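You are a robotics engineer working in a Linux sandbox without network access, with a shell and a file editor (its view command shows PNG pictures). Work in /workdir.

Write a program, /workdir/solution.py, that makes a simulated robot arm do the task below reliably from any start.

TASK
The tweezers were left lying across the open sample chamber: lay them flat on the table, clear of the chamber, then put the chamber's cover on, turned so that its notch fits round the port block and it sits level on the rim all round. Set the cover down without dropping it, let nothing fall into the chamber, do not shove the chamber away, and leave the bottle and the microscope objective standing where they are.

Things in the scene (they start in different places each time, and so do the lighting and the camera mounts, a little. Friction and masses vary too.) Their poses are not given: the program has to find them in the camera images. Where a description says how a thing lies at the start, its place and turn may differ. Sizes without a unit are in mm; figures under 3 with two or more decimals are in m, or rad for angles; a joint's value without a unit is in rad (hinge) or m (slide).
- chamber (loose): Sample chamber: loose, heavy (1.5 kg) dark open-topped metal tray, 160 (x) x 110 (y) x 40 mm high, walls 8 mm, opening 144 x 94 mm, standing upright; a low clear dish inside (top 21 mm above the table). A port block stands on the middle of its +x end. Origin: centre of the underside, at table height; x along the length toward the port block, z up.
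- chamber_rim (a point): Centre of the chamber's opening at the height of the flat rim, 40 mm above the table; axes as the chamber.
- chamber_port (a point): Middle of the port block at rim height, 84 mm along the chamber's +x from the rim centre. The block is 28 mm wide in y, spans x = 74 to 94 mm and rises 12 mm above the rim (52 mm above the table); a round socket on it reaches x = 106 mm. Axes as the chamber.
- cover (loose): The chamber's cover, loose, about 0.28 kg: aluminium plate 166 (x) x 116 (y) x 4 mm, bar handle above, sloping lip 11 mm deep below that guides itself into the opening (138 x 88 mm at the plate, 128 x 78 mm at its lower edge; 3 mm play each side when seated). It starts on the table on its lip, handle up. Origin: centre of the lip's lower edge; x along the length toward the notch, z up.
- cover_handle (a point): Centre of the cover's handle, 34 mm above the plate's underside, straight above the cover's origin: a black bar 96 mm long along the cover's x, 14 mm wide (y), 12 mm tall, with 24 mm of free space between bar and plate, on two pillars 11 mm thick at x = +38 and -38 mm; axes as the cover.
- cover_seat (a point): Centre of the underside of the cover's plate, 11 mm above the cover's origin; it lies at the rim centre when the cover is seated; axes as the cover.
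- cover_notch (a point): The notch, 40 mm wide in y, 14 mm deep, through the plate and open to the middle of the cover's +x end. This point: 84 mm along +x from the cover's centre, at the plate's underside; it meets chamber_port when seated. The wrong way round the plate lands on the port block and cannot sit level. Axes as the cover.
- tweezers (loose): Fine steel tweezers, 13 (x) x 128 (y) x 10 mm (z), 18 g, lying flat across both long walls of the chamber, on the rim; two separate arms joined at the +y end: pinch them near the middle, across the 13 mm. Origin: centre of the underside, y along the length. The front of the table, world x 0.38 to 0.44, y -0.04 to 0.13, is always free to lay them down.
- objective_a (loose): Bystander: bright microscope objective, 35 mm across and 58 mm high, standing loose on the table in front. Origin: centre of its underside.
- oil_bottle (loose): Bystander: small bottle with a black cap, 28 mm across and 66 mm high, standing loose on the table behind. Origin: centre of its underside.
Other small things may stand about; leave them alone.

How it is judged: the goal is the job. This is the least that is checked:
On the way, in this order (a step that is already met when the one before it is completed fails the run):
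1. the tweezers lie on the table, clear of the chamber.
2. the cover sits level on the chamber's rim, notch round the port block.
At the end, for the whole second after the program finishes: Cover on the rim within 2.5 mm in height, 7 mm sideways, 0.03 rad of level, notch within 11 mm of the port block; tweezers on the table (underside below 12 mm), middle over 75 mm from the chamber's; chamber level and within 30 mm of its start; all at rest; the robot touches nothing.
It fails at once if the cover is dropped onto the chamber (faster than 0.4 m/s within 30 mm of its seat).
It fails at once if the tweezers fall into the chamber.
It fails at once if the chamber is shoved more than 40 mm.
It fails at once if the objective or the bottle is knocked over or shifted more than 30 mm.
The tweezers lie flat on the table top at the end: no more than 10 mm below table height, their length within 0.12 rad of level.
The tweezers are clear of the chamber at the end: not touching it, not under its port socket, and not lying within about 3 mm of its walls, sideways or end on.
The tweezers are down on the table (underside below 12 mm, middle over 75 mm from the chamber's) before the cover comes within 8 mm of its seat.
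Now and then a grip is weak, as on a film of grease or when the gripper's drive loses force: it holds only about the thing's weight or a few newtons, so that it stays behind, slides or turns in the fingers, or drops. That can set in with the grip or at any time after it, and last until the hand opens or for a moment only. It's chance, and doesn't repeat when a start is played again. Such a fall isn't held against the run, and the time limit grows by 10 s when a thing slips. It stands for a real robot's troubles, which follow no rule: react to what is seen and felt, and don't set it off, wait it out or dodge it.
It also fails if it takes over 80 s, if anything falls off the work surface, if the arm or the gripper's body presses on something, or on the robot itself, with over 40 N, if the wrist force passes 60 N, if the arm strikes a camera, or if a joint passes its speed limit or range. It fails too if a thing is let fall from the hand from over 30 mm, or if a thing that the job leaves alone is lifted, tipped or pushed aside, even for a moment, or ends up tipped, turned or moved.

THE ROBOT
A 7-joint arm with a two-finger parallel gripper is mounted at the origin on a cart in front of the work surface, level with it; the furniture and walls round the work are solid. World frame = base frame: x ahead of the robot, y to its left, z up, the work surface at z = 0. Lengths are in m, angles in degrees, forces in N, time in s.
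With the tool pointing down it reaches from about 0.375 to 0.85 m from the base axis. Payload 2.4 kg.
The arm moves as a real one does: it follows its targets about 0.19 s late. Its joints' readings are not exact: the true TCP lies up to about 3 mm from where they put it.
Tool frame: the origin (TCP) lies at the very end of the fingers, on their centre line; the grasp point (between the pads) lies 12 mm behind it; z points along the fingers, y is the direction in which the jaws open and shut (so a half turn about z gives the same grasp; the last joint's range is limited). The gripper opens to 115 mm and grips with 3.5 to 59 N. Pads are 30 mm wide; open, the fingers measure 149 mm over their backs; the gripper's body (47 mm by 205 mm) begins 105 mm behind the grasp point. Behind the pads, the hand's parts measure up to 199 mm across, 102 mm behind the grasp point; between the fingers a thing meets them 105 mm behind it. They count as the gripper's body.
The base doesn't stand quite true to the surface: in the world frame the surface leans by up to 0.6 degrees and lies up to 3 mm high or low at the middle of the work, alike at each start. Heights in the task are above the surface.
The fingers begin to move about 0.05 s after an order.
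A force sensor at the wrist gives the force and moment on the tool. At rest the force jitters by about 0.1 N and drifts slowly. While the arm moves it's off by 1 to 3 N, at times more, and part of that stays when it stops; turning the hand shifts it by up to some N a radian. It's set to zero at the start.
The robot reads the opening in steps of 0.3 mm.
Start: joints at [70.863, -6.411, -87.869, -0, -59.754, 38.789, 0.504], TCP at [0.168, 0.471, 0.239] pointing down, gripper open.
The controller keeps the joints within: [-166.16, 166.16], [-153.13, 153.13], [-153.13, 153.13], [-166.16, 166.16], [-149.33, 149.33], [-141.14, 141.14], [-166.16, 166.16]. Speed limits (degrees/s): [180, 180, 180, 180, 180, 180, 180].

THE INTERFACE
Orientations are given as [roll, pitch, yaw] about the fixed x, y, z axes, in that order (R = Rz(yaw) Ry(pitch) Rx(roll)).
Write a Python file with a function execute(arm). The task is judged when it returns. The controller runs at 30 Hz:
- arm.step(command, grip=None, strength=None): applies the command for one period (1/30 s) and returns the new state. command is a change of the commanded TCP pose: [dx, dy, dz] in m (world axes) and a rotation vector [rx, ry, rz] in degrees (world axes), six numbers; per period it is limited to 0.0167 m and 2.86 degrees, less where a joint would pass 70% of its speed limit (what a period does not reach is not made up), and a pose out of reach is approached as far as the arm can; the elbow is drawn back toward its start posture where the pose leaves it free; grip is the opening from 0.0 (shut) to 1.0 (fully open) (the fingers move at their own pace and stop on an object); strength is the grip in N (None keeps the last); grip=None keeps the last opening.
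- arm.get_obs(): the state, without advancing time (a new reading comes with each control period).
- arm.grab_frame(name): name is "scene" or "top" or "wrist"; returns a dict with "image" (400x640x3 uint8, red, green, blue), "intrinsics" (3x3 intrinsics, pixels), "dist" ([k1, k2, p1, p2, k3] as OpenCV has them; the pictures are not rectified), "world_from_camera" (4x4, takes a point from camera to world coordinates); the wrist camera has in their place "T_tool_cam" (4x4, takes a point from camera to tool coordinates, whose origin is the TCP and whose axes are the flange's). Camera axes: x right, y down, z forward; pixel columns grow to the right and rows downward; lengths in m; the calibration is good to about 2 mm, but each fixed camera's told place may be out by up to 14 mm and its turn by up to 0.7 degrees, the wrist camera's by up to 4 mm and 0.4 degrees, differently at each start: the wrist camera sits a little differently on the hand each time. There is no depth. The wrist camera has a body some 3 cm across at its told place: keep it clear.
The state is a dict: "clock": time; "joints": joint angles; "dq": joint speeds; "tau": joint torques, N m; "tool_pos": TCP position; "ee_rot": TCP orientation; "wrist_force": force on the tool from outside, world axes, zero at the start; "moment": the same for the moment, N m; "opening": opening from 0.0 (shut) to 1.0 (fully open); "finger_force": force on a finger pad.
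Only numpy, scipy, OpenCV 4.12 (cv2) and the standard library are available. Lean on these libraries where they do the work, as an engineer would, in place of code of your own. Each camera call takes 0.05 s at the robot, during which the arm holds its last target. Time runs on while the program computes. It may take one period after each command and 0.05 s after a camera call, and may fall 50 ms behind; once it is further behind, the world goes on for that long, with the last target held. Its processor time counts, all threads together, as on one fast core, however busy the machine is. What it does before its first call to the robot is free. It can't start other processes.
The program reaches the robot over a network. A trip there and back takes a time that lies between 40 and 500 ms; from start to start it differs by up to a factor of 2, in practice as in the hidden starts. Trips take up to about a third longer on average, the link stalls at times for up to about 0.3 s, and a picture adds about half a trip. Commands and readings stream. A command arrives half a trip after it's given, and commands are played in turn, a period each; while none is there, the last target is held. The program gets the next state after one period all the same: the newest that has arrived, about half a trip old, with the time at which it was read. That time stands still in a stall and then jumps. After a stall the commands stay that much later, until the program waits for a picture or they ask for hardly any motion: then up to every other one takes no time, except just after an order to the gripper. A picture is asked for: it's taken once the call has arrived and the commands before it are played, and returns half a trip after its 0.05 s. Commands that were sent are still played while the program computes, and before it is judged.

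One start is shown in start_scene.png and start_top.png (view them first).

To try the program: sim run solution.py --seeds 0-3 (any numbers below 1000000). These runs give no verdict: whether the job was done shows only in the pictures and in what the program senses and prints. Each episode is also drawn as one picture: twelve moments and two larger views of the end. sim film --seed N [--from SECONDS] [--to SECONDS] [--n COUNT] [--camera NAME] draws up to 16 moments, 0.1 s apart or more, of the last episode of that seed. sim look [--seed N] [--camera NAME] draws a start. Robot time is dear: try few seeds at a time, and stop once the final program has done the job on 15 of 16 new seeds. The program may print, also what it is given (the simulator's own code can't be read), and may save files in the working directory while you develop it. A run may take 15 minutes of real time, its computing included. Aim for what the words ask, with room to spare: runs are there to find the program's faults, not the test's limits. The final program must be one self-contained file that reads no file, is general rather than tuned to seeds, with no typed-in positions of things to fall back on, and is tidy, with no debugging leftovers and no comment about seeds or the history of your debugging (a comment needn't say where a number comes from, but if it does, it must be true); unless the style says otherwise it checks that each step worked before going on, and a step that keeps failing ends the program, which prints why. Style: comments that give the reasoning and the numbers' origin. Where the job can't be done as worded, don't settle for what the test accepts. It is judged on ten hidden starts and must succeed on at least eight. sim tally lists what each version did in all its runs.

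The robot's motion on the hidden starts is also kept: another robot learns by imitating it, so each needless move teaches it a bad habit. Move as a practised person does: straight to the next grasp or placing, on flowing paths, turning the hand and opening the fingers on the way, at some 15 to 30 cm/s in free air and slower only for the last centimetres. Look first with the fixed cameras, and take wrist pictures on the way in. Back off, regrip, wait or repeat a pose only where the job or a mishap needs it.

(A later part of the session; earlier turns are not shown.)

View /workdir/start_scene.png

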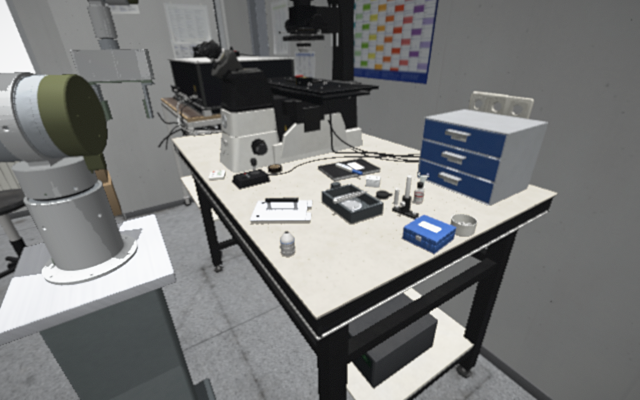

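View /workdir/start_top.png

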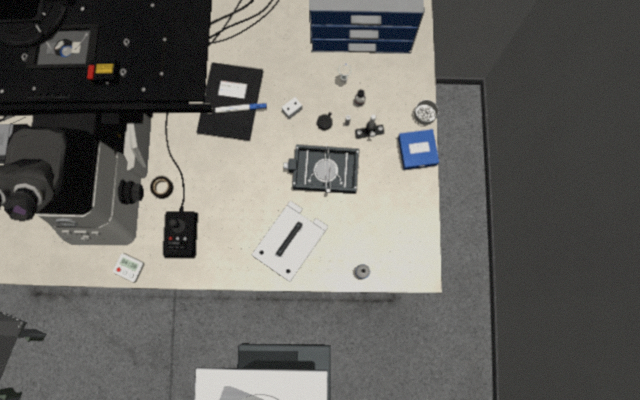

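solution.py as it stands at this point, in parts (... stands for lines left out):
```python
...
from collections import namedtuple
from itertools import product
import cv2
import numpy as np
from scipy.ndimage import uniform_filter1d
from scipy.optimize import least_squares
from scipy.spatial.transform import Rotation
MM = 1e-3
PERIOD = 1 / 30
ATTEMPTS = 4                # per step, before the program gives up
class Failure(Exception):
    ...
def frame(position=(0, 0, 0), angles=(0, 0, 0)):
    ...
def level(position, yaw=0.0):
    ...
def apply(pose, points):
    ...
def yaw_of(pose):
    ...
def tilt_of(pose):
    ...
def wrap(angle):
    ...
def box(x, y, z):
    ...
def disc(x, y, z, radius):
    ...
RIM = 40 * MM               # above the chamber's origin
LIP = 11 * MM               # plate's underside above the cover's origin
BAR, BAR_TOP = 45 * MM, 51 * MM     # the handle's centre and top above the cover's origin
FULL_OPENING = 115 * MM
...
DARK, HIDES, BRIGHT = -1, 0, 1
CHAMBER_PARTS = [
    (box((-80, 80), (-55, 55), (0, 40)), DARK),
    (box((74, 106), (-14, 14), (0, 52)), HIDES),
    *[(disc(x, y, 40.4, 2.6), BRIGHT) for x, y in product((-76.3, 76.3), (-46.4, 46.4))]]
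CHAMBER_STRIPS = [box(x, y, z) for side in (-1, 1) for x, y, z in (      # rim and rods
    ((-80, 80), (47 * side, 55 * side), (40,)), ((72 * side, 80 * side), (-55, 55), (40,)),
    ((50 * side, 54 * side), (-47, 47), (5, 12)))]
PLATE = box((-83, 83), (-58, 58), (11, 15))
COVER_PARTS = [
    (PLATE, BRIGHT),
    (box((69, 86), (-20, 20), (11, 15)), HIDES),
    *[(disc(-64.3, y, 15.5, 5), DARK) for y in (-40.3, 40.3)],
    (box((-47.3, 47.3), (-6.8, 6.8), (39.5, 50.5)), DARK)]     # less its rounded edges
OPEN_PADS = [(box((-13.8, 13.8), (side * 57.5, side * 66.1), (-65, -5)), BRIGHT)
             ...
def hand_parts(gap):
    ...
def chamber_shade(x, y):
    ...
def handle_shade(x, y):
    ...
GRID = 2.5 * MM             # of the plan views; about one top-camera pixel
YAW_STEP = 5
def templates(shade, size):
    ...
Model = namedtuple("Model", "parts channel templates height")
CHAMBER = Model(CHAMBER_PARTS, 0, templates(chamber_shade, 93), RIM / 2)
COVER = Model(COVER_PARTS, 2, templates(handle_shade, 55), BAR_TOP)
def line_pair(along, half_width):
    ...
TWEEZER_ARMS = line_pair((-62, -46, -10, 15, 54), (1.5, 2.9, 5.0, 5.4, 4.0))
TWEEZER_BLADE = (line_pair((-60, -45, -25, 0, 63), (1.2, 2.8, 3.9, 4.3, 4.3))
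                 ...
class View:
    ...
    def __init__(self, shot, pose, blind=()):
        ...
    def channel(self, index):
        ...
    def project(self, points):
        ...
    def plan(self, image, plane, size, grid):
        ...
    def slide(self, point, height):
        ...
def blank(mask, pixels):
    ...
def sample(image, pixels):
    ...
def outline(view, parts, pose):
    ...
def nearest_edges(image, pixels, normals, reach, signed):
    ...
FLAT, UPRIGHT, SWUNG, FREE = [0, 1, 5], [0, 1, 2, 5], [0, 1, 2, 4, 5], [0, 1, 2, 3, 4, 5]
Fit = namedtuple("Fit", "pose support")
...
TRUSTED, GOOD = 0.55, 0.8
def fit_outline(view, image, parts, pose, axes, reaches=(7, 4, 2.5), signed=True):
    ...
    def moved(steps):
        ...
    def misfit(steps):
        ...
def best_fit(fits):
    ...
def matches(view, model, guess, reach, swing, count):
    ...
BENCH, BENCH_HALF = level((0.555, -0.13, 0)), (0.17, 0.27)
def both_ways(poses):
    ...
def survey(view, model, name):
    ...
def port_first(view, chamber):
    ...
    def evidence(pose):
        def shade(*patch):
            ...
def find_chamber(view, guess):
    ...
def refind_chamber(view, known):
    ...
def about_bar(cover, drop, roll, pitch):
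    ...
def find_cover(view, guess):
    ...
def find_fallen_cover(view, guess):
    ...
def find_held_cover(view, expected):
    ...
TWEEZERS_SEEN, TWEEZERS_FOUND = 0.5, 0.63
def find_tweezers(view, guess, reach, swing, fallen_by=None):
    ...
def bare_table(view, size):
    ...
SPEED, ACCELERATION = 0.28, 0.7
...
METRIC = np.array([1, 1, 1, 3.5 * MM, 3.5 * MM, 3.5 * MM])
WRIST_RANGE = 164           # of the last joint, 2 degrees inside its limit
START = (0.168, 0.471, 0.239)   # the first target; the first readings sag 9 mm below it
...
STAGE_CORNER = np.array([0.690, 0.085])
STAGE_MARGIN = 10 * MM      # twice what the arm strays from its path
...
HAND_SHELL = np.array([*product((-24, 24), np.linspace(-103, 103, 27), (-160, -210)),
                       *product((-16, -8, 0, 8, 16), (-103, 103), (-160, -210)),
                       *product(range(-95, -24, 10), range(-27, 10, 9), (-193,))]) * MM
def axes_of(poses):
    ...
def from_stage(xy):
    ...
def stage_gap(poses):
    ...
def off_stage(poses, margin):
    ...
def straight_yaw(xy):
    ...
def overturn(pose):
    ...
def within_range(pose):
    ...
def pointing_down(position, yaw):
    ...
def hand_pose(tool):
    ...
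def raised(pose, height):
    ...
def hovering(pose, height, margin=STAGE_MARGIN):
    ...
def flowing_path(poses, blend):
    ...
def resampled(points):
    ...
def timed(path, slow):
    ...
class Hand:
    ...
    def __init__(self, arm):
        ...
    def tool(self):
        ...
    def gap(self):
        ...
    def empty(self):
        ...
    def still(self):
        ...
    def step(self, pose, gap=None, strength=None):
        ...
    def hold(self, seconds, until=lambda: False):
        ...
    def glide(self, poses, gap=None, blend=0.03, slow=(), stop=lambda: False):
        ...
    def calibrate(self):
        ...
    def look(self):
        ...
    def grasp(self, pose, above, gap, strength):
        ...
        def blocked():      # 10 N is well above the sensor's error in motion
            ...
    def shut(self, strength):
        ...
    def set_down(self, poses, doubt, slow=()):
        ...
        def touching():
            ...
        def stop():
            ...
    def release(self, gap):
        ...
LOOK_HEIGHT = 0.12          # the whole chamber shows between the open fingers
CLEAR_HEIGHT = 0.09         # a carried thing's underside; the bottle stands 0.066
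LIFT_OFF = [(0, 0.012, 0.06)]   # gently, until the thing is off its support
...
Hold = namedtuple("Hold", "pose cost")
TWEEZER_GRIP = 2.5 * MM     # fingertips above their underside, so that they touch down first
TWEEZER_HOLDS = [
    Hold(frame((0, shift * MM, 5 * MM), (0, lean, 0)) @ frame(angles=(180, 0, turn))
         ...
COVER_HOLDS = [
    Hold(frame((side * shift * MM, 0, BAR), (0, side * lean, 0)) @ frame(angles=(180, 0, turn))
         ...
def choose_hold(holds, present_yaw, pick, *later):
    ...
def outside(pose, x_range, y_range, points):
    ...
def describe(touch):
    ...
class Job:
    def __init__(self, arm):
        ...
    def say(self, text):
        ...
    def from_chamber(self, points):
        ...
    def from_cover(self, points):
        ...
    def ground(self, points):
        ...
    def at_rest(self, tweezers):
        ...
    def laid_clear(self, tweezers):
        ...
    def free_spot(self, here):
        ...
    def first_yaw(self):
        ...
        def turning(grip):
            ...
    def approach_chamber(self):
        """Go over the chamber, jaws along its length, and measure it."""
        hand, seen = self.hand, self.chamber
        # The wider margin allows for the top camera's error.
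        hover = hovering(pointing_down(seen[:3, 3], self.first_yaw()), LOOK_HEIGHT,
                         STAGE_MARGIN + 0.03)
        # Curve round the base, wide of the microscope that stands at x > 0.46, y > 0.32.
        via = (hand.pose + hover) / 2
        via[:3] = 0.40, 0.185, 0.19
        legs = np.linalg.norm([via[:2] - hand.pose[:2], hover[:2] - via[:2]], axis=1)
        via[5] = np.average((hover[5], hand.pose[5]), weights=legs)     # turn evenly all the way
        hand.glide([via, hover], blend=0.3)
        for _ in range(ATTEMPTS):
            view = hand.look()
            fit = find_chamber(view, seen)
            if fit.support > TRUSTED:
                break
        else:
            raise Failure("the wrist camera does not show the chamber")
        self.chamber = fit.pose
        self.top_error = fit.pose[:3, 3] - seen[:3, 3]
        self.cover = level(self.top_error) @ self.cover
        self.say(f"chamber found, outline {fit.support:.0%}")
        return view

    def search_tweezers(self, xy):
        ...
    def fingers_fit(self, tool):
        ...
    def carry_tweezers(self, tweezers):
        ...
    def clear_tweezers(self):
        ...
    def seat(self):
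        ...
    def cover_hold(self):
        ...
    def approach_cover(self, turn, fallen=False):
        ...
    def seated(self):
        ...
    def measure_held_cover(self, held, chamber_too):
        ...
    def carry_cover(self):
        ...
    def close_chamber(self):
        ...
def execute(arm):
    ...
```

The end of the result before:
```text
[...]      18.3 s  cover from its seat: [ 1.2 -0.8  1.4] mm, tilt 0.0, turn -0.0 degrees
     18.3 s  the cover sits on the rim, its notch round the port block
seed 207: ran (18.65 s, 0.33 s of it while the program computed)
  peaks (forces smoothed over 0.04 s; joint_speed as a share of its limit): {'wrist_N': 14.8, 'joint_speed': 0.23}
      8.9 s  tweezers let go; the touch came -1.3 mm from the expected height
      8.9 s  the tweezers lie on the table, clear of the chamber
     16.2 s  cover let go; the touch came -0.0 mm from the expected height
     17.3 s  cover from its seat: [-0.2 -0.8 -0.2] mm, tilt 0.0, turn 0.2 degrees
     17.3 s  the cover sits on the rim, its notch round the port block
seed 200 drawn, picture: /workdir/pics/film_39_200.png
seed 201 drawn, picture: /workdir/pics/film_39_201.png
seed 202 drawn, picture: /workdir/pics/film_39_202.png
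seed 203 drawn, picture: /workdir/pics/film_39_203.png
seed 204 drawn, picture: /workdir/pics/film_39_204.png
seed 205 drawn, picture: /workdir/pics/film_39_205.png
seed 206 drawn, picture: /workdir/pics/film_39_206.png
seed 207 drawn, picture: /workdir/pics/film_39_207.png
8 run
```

```bash
cd /workdir; sim run solution.py --seeds 208-215 | grep -v -e "chamber found" -e printed -e drawn; python3 -c "
import cv2,numpy as np,glob
ims=[cv2.imread(sorted(glob.glob(f'pics/film_*_{s}.png'))[-1]) for s in range(200,216)]
for n,part in enumerate((ims[:8],ims[8:])):
  c=[np.hstack([i[675:1050,60:560],i[760:1010,720:1060].repeat(1,0) if 0 else cv2.resize(i[770:1010,720:1060],(460,375))]) for i in part]
  cv2.imwrite(f'e{n}.png',np.vstack([np.hstack(c[k:k+2]) for k in range(0,8,2)]))"
```

View /workdir/e0.png

View /workdir/e1.png

```text
seed 208: ran (20.1 s, 0.33 s of it while the program computed)
  peaks (forces smoothed over 0.04 s; joint_speed as a share of its limit): {'wrist_N': 15.07, 'joint_speed': 0.28}
      8.5 s  tweezers let go; the touch came -0.3 mm from the expected height
      8.5 s  the tweezers lie on the table, clear of the chamber
     17.5 s  cover let go; the touch came -0.3 mm from the expected height
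     18.8 s  cover from its seat: [ 0.3 -1.4 -0.9] mm, tilt 0.0, turn 0.0 degrees
     18.8 s  the cover sits on the rim, its notch round the port block
seed 209: ran (20.27 s, 0.34 s of it while the program computed)
  peaks (forces smoothed over 0.04 s; joint_speed as a share of its limit): {'wrist_N': 23.97, 'joint_speed': 0.31}
      9.5 s  tweezers let go; the touch came +1.6 mm from the expected height
      9.5 s  the tweezers lie on the table, clear of the chamber
     17.7 s  cover let go; the touch came +1.5 mm from the expected height
     18.9 s  cover from its seat: [ 0.8 -1.1  0.3] mm, tilt 0.0, turn -0.1 degrees
     18.9 s  the cover sits on the rim, its notch round the port block
seed 210: ran (20.16 s, 0.6 s of it while the program computed)
  peaks (forces smoothed over 0.04 s; joint_speed as a share of its limit): {'wrist_N': 12.95, 'joint_speed': 0.39}
      9.1 s  tweezers let go; the touch came +2.7 mm from the expected height
      9.1 s  the tweezers lie on the table, clear of the chamber
     17.4 s  cover let go; the touch came +1.6 mm from the expected height
     18.8 s  cover from its seat: [-0.3 -1.   0.3] mm, tilt 0.0, turn 0.1 degrees
     18.8 s  the cover sits on the rim, its notch round the port block
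seed 211: ran (23.47 s, 0.46 s of it while the program computed)
  peaks (forces smoothed over 0.04 s; joint_speed as a share of its limit): {'wrist_N': 16.55, 'joint_speed': 0.31}
      8.8 s  tweezers let go; the touch came +0.2 mm from the expected height
      8.8 s  the tweezers lie on the table, clear of the chamber
     13.8 s  the cover is not in the fingers; looking for it
     14.7 s  cover from its seat: [-194.3  -56.2  -30. ] mm, tilt 0.0, turn -99.5 degrees
     20.9 s  cover let go; the touch came -0.1 mm from the expected height
     22.1 s  cover from its seat: [ 0.3 -1.3  0.2] mm, tilt 0.0, turn -0.0 degrees
     22.1 s  the cover sits on the rim, its notch round the port block
seed 212: ran (20.93 s, 0.33 s of it while the program computed)
  peaks (forces smoothed over 0.04 s; joint_speed as a share of its limit): {'wrist_N': 14.63, 'joint_speed': 0.32}
      8.9 s  tweezers let go; the touch came +2.7 mm from the expected height
      8.9 s  the tweezers lie on the table, clear of the chamber
     18.4 s  cover let go; the touch came -0.6 mm from the expected height
     19.6 s  cover from its seat: [-0.3 -1.3 -1. ] mm, tilt 0.0, turn 0.1 degrees
     19.6 s  the cover sits on the rim, its notch round the port block
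seed 213: ran (21.39 s, 0.34 s of it while the program computed)
  peaks (forces smoothed over 0.04 s; joint_speed as a share of its limit): {'wrist_N': 8.25, 'joint_speed': 0.57}
      9.5 s  tweezers let go; the touch came +2.6 mm from the expected height
      9.5 s  the tweezers lie on the table, clear of the chamber
     18.8 s  cover let go; the touch came -2.0 mm from the expected height
     20.1 s  cover from its seat: [ 0.8 -1.6 -2.5] mm, tilt 0.0, turn 0.2 degrees
     20.1 s  the cover sits on the rim, its notch round the port block
seed 214: ran (19.72 s, 0.36 s of it while the program computed)
  peaks (forces smoothed over 0.04 s; joint_speed as a share of its limit): {'wrist_N': 16.25, 'joint_speed': 0.31}
      8.9 s  tweezers let go; the touch came -0.1 mm from the expected height
      8.9 s  the tweezers lie on the table, clear of the chamber
     17.2 s  cover let go; the touch came +1.2 mm from the expected height
     18.4 s  cover from its seat: [ 0.6 -1.3  0.7] mm, tilt 0.0, turn -0.0 degrees
     18.4 s  the cover sits on the rim, its notch round the port block
seed 215: ran (28.46 s, 1.53 s of it while the program computed)
  peaks (forces smoothed over 0.04 s; joint_speed as a share of its limit): {'wrist_N': 13.44, 'joint_speed': 0.34}
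      6.7 s  the tweezers are not where they should be; looking for them
     10.6 s  the tweezers are not where they should be; looking for them
     17.0 s  tweezers let go; the touch came +0.0 mm from the expected height
     17.0 s  the tweezers lie on the table, clear of the chamber
     25.9 s  cover let go; the touch came +0.2 mm from the expected height
     27.1 s  cover from its seat: [ 0.2 -1.7  0.7] mm, tilt 0.0, turn 0.0 degrees
     27.1 s  the cover sits on the rim, its notch round the port block
8 run
```

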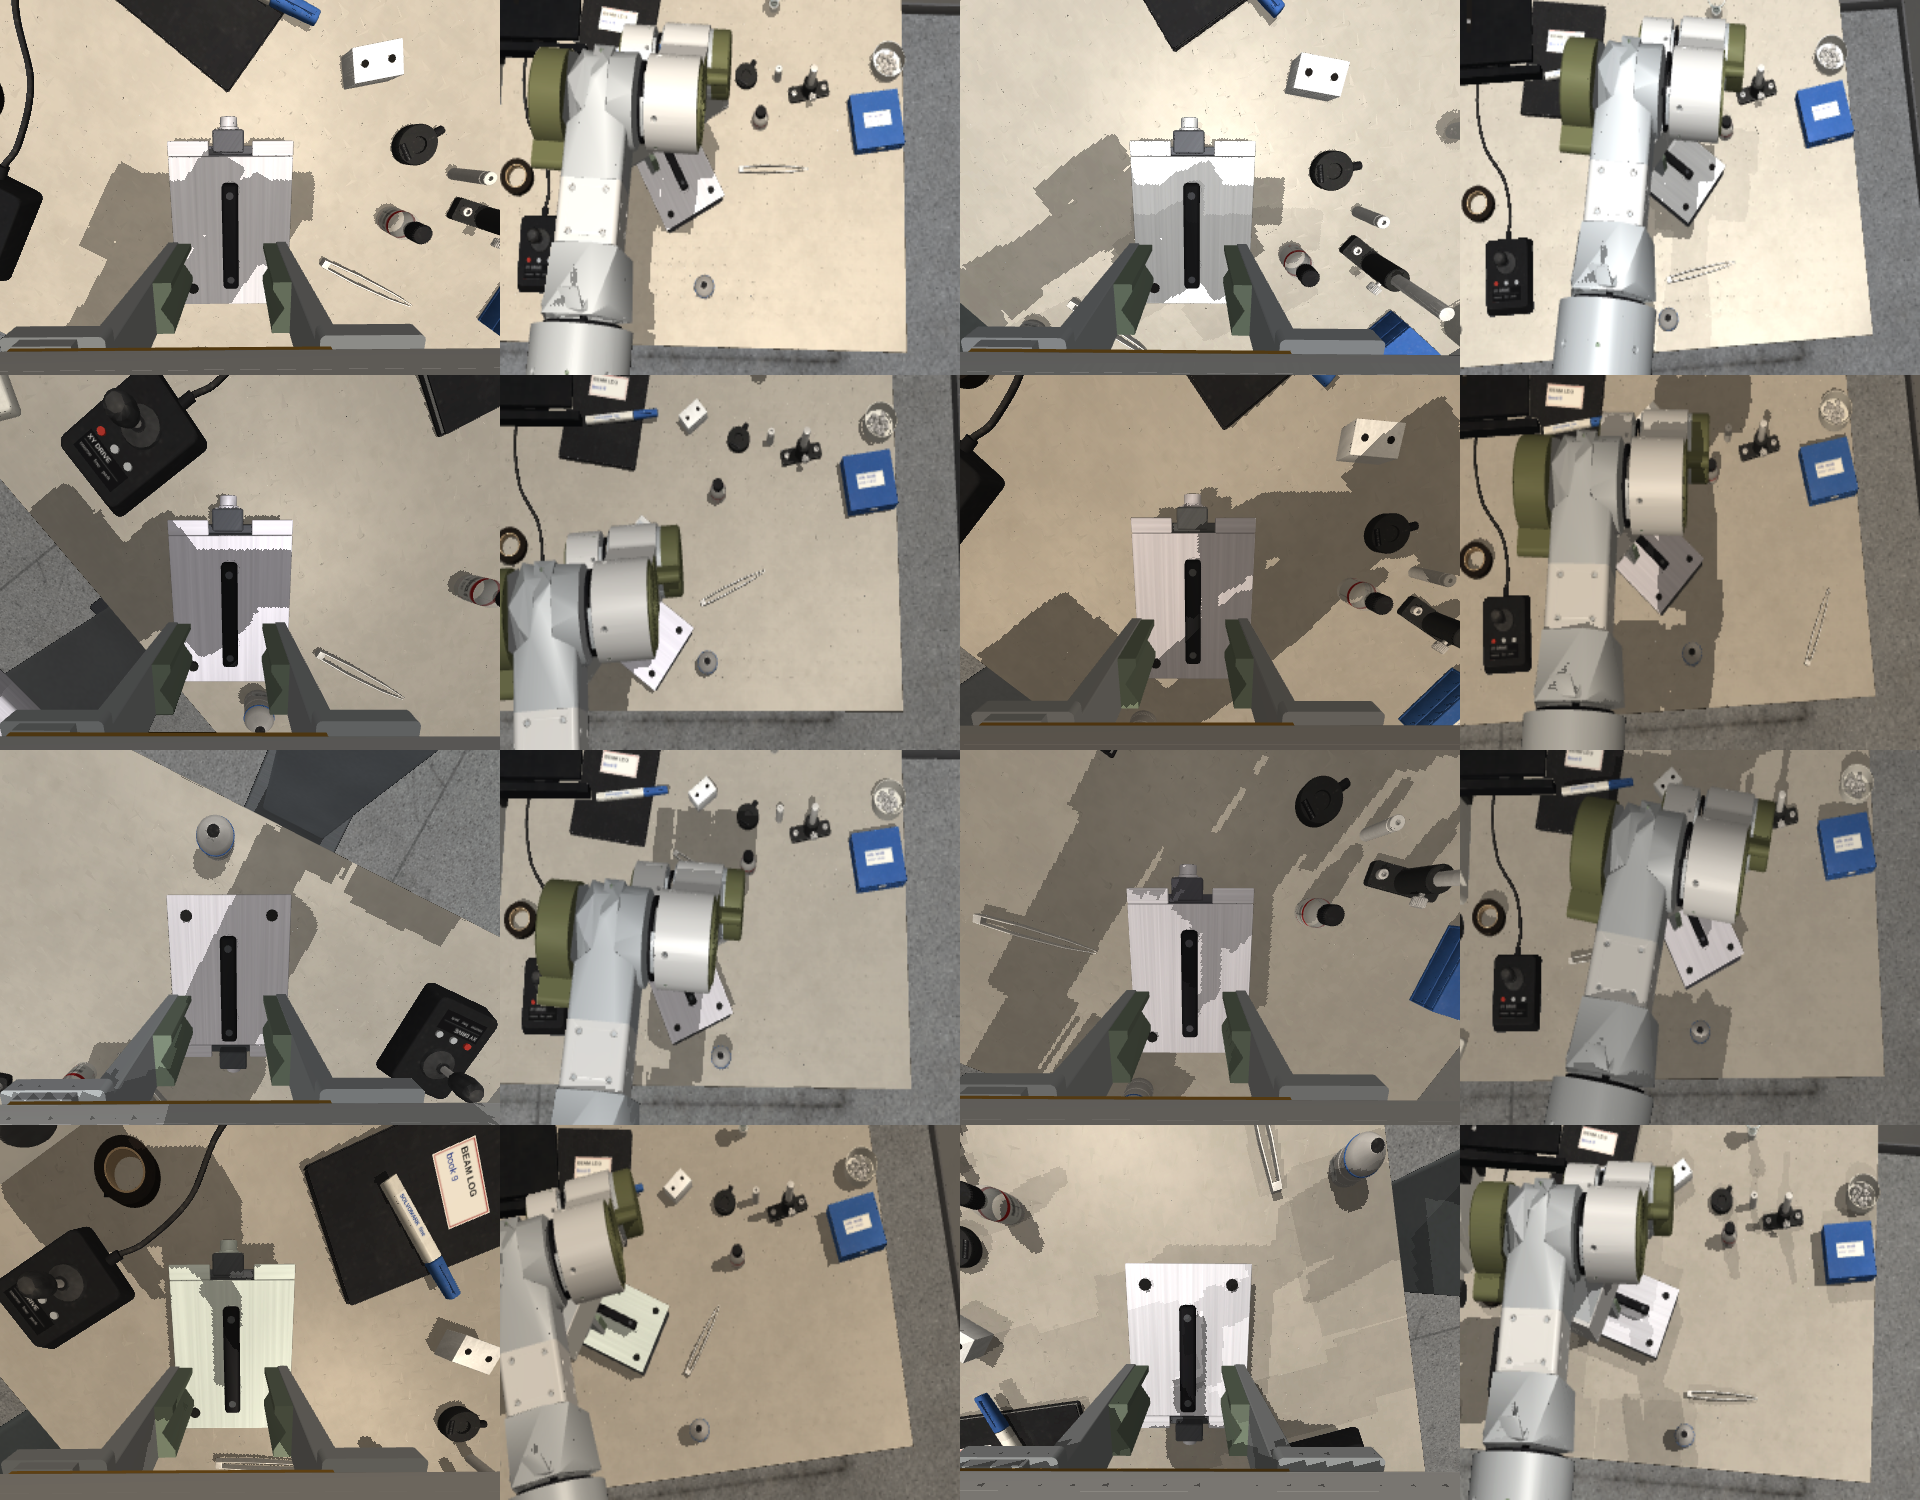

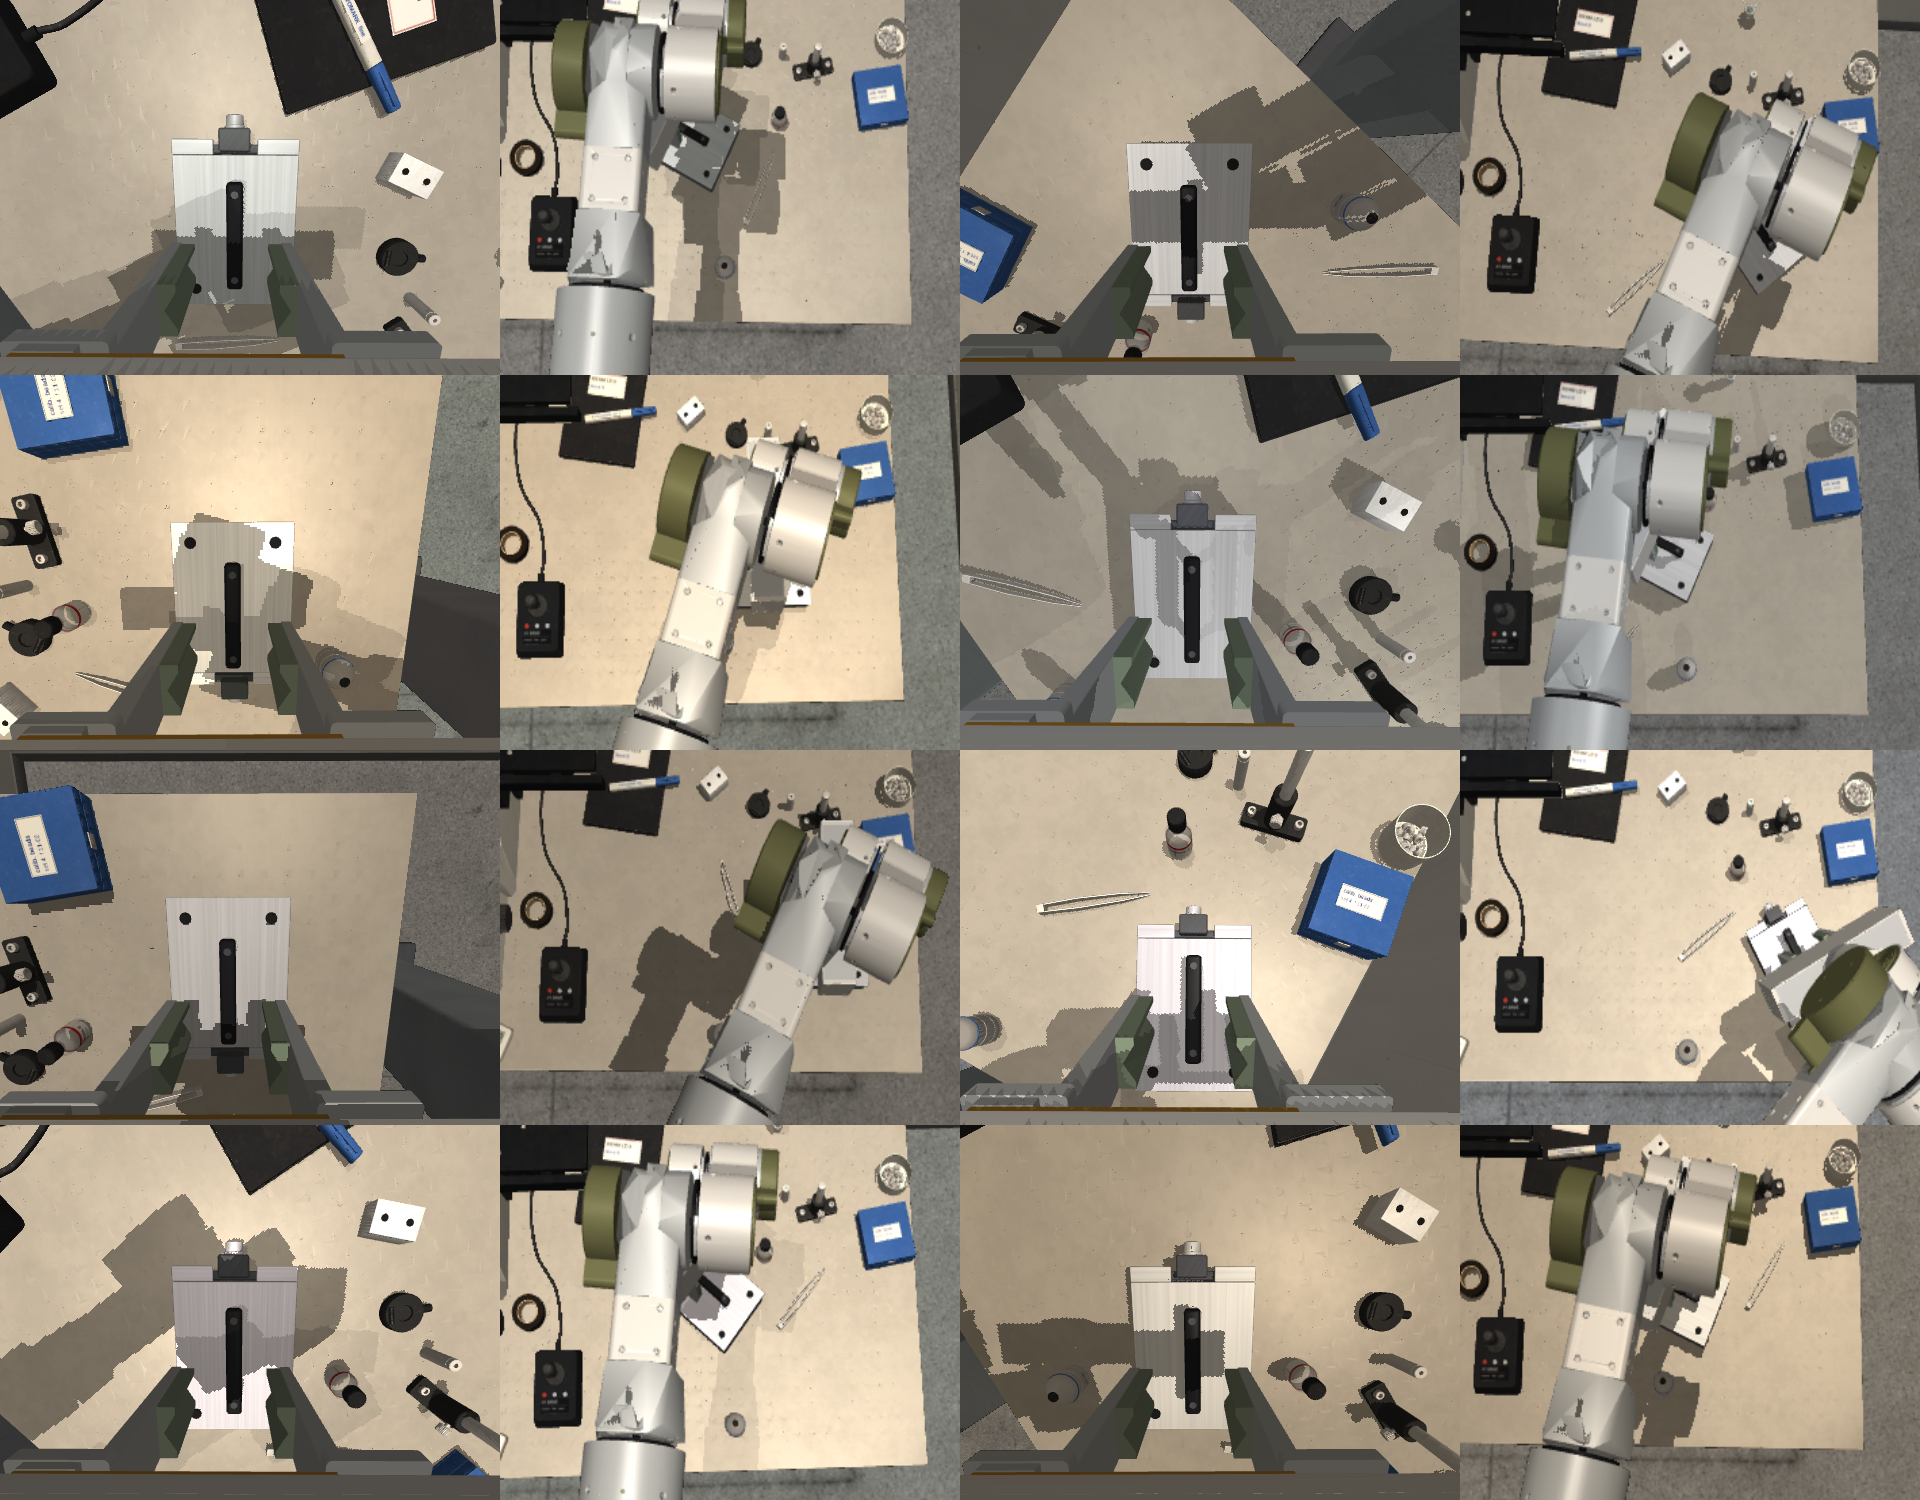

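```bash
cd /workdir; sim film --seed 213 --from 9 --to 20 --n 16 --camera top; sim film --seed 215 --from 5.2 --to 14.5 --n 16 --camera wrist; ls -t pics | head -3
```

```text
picture: /workdir/pics/part_2_213.png
picture: /workdir/pics/part_3_215.png
part_3_215.png
part_2_213.png
film_47_215.png
```

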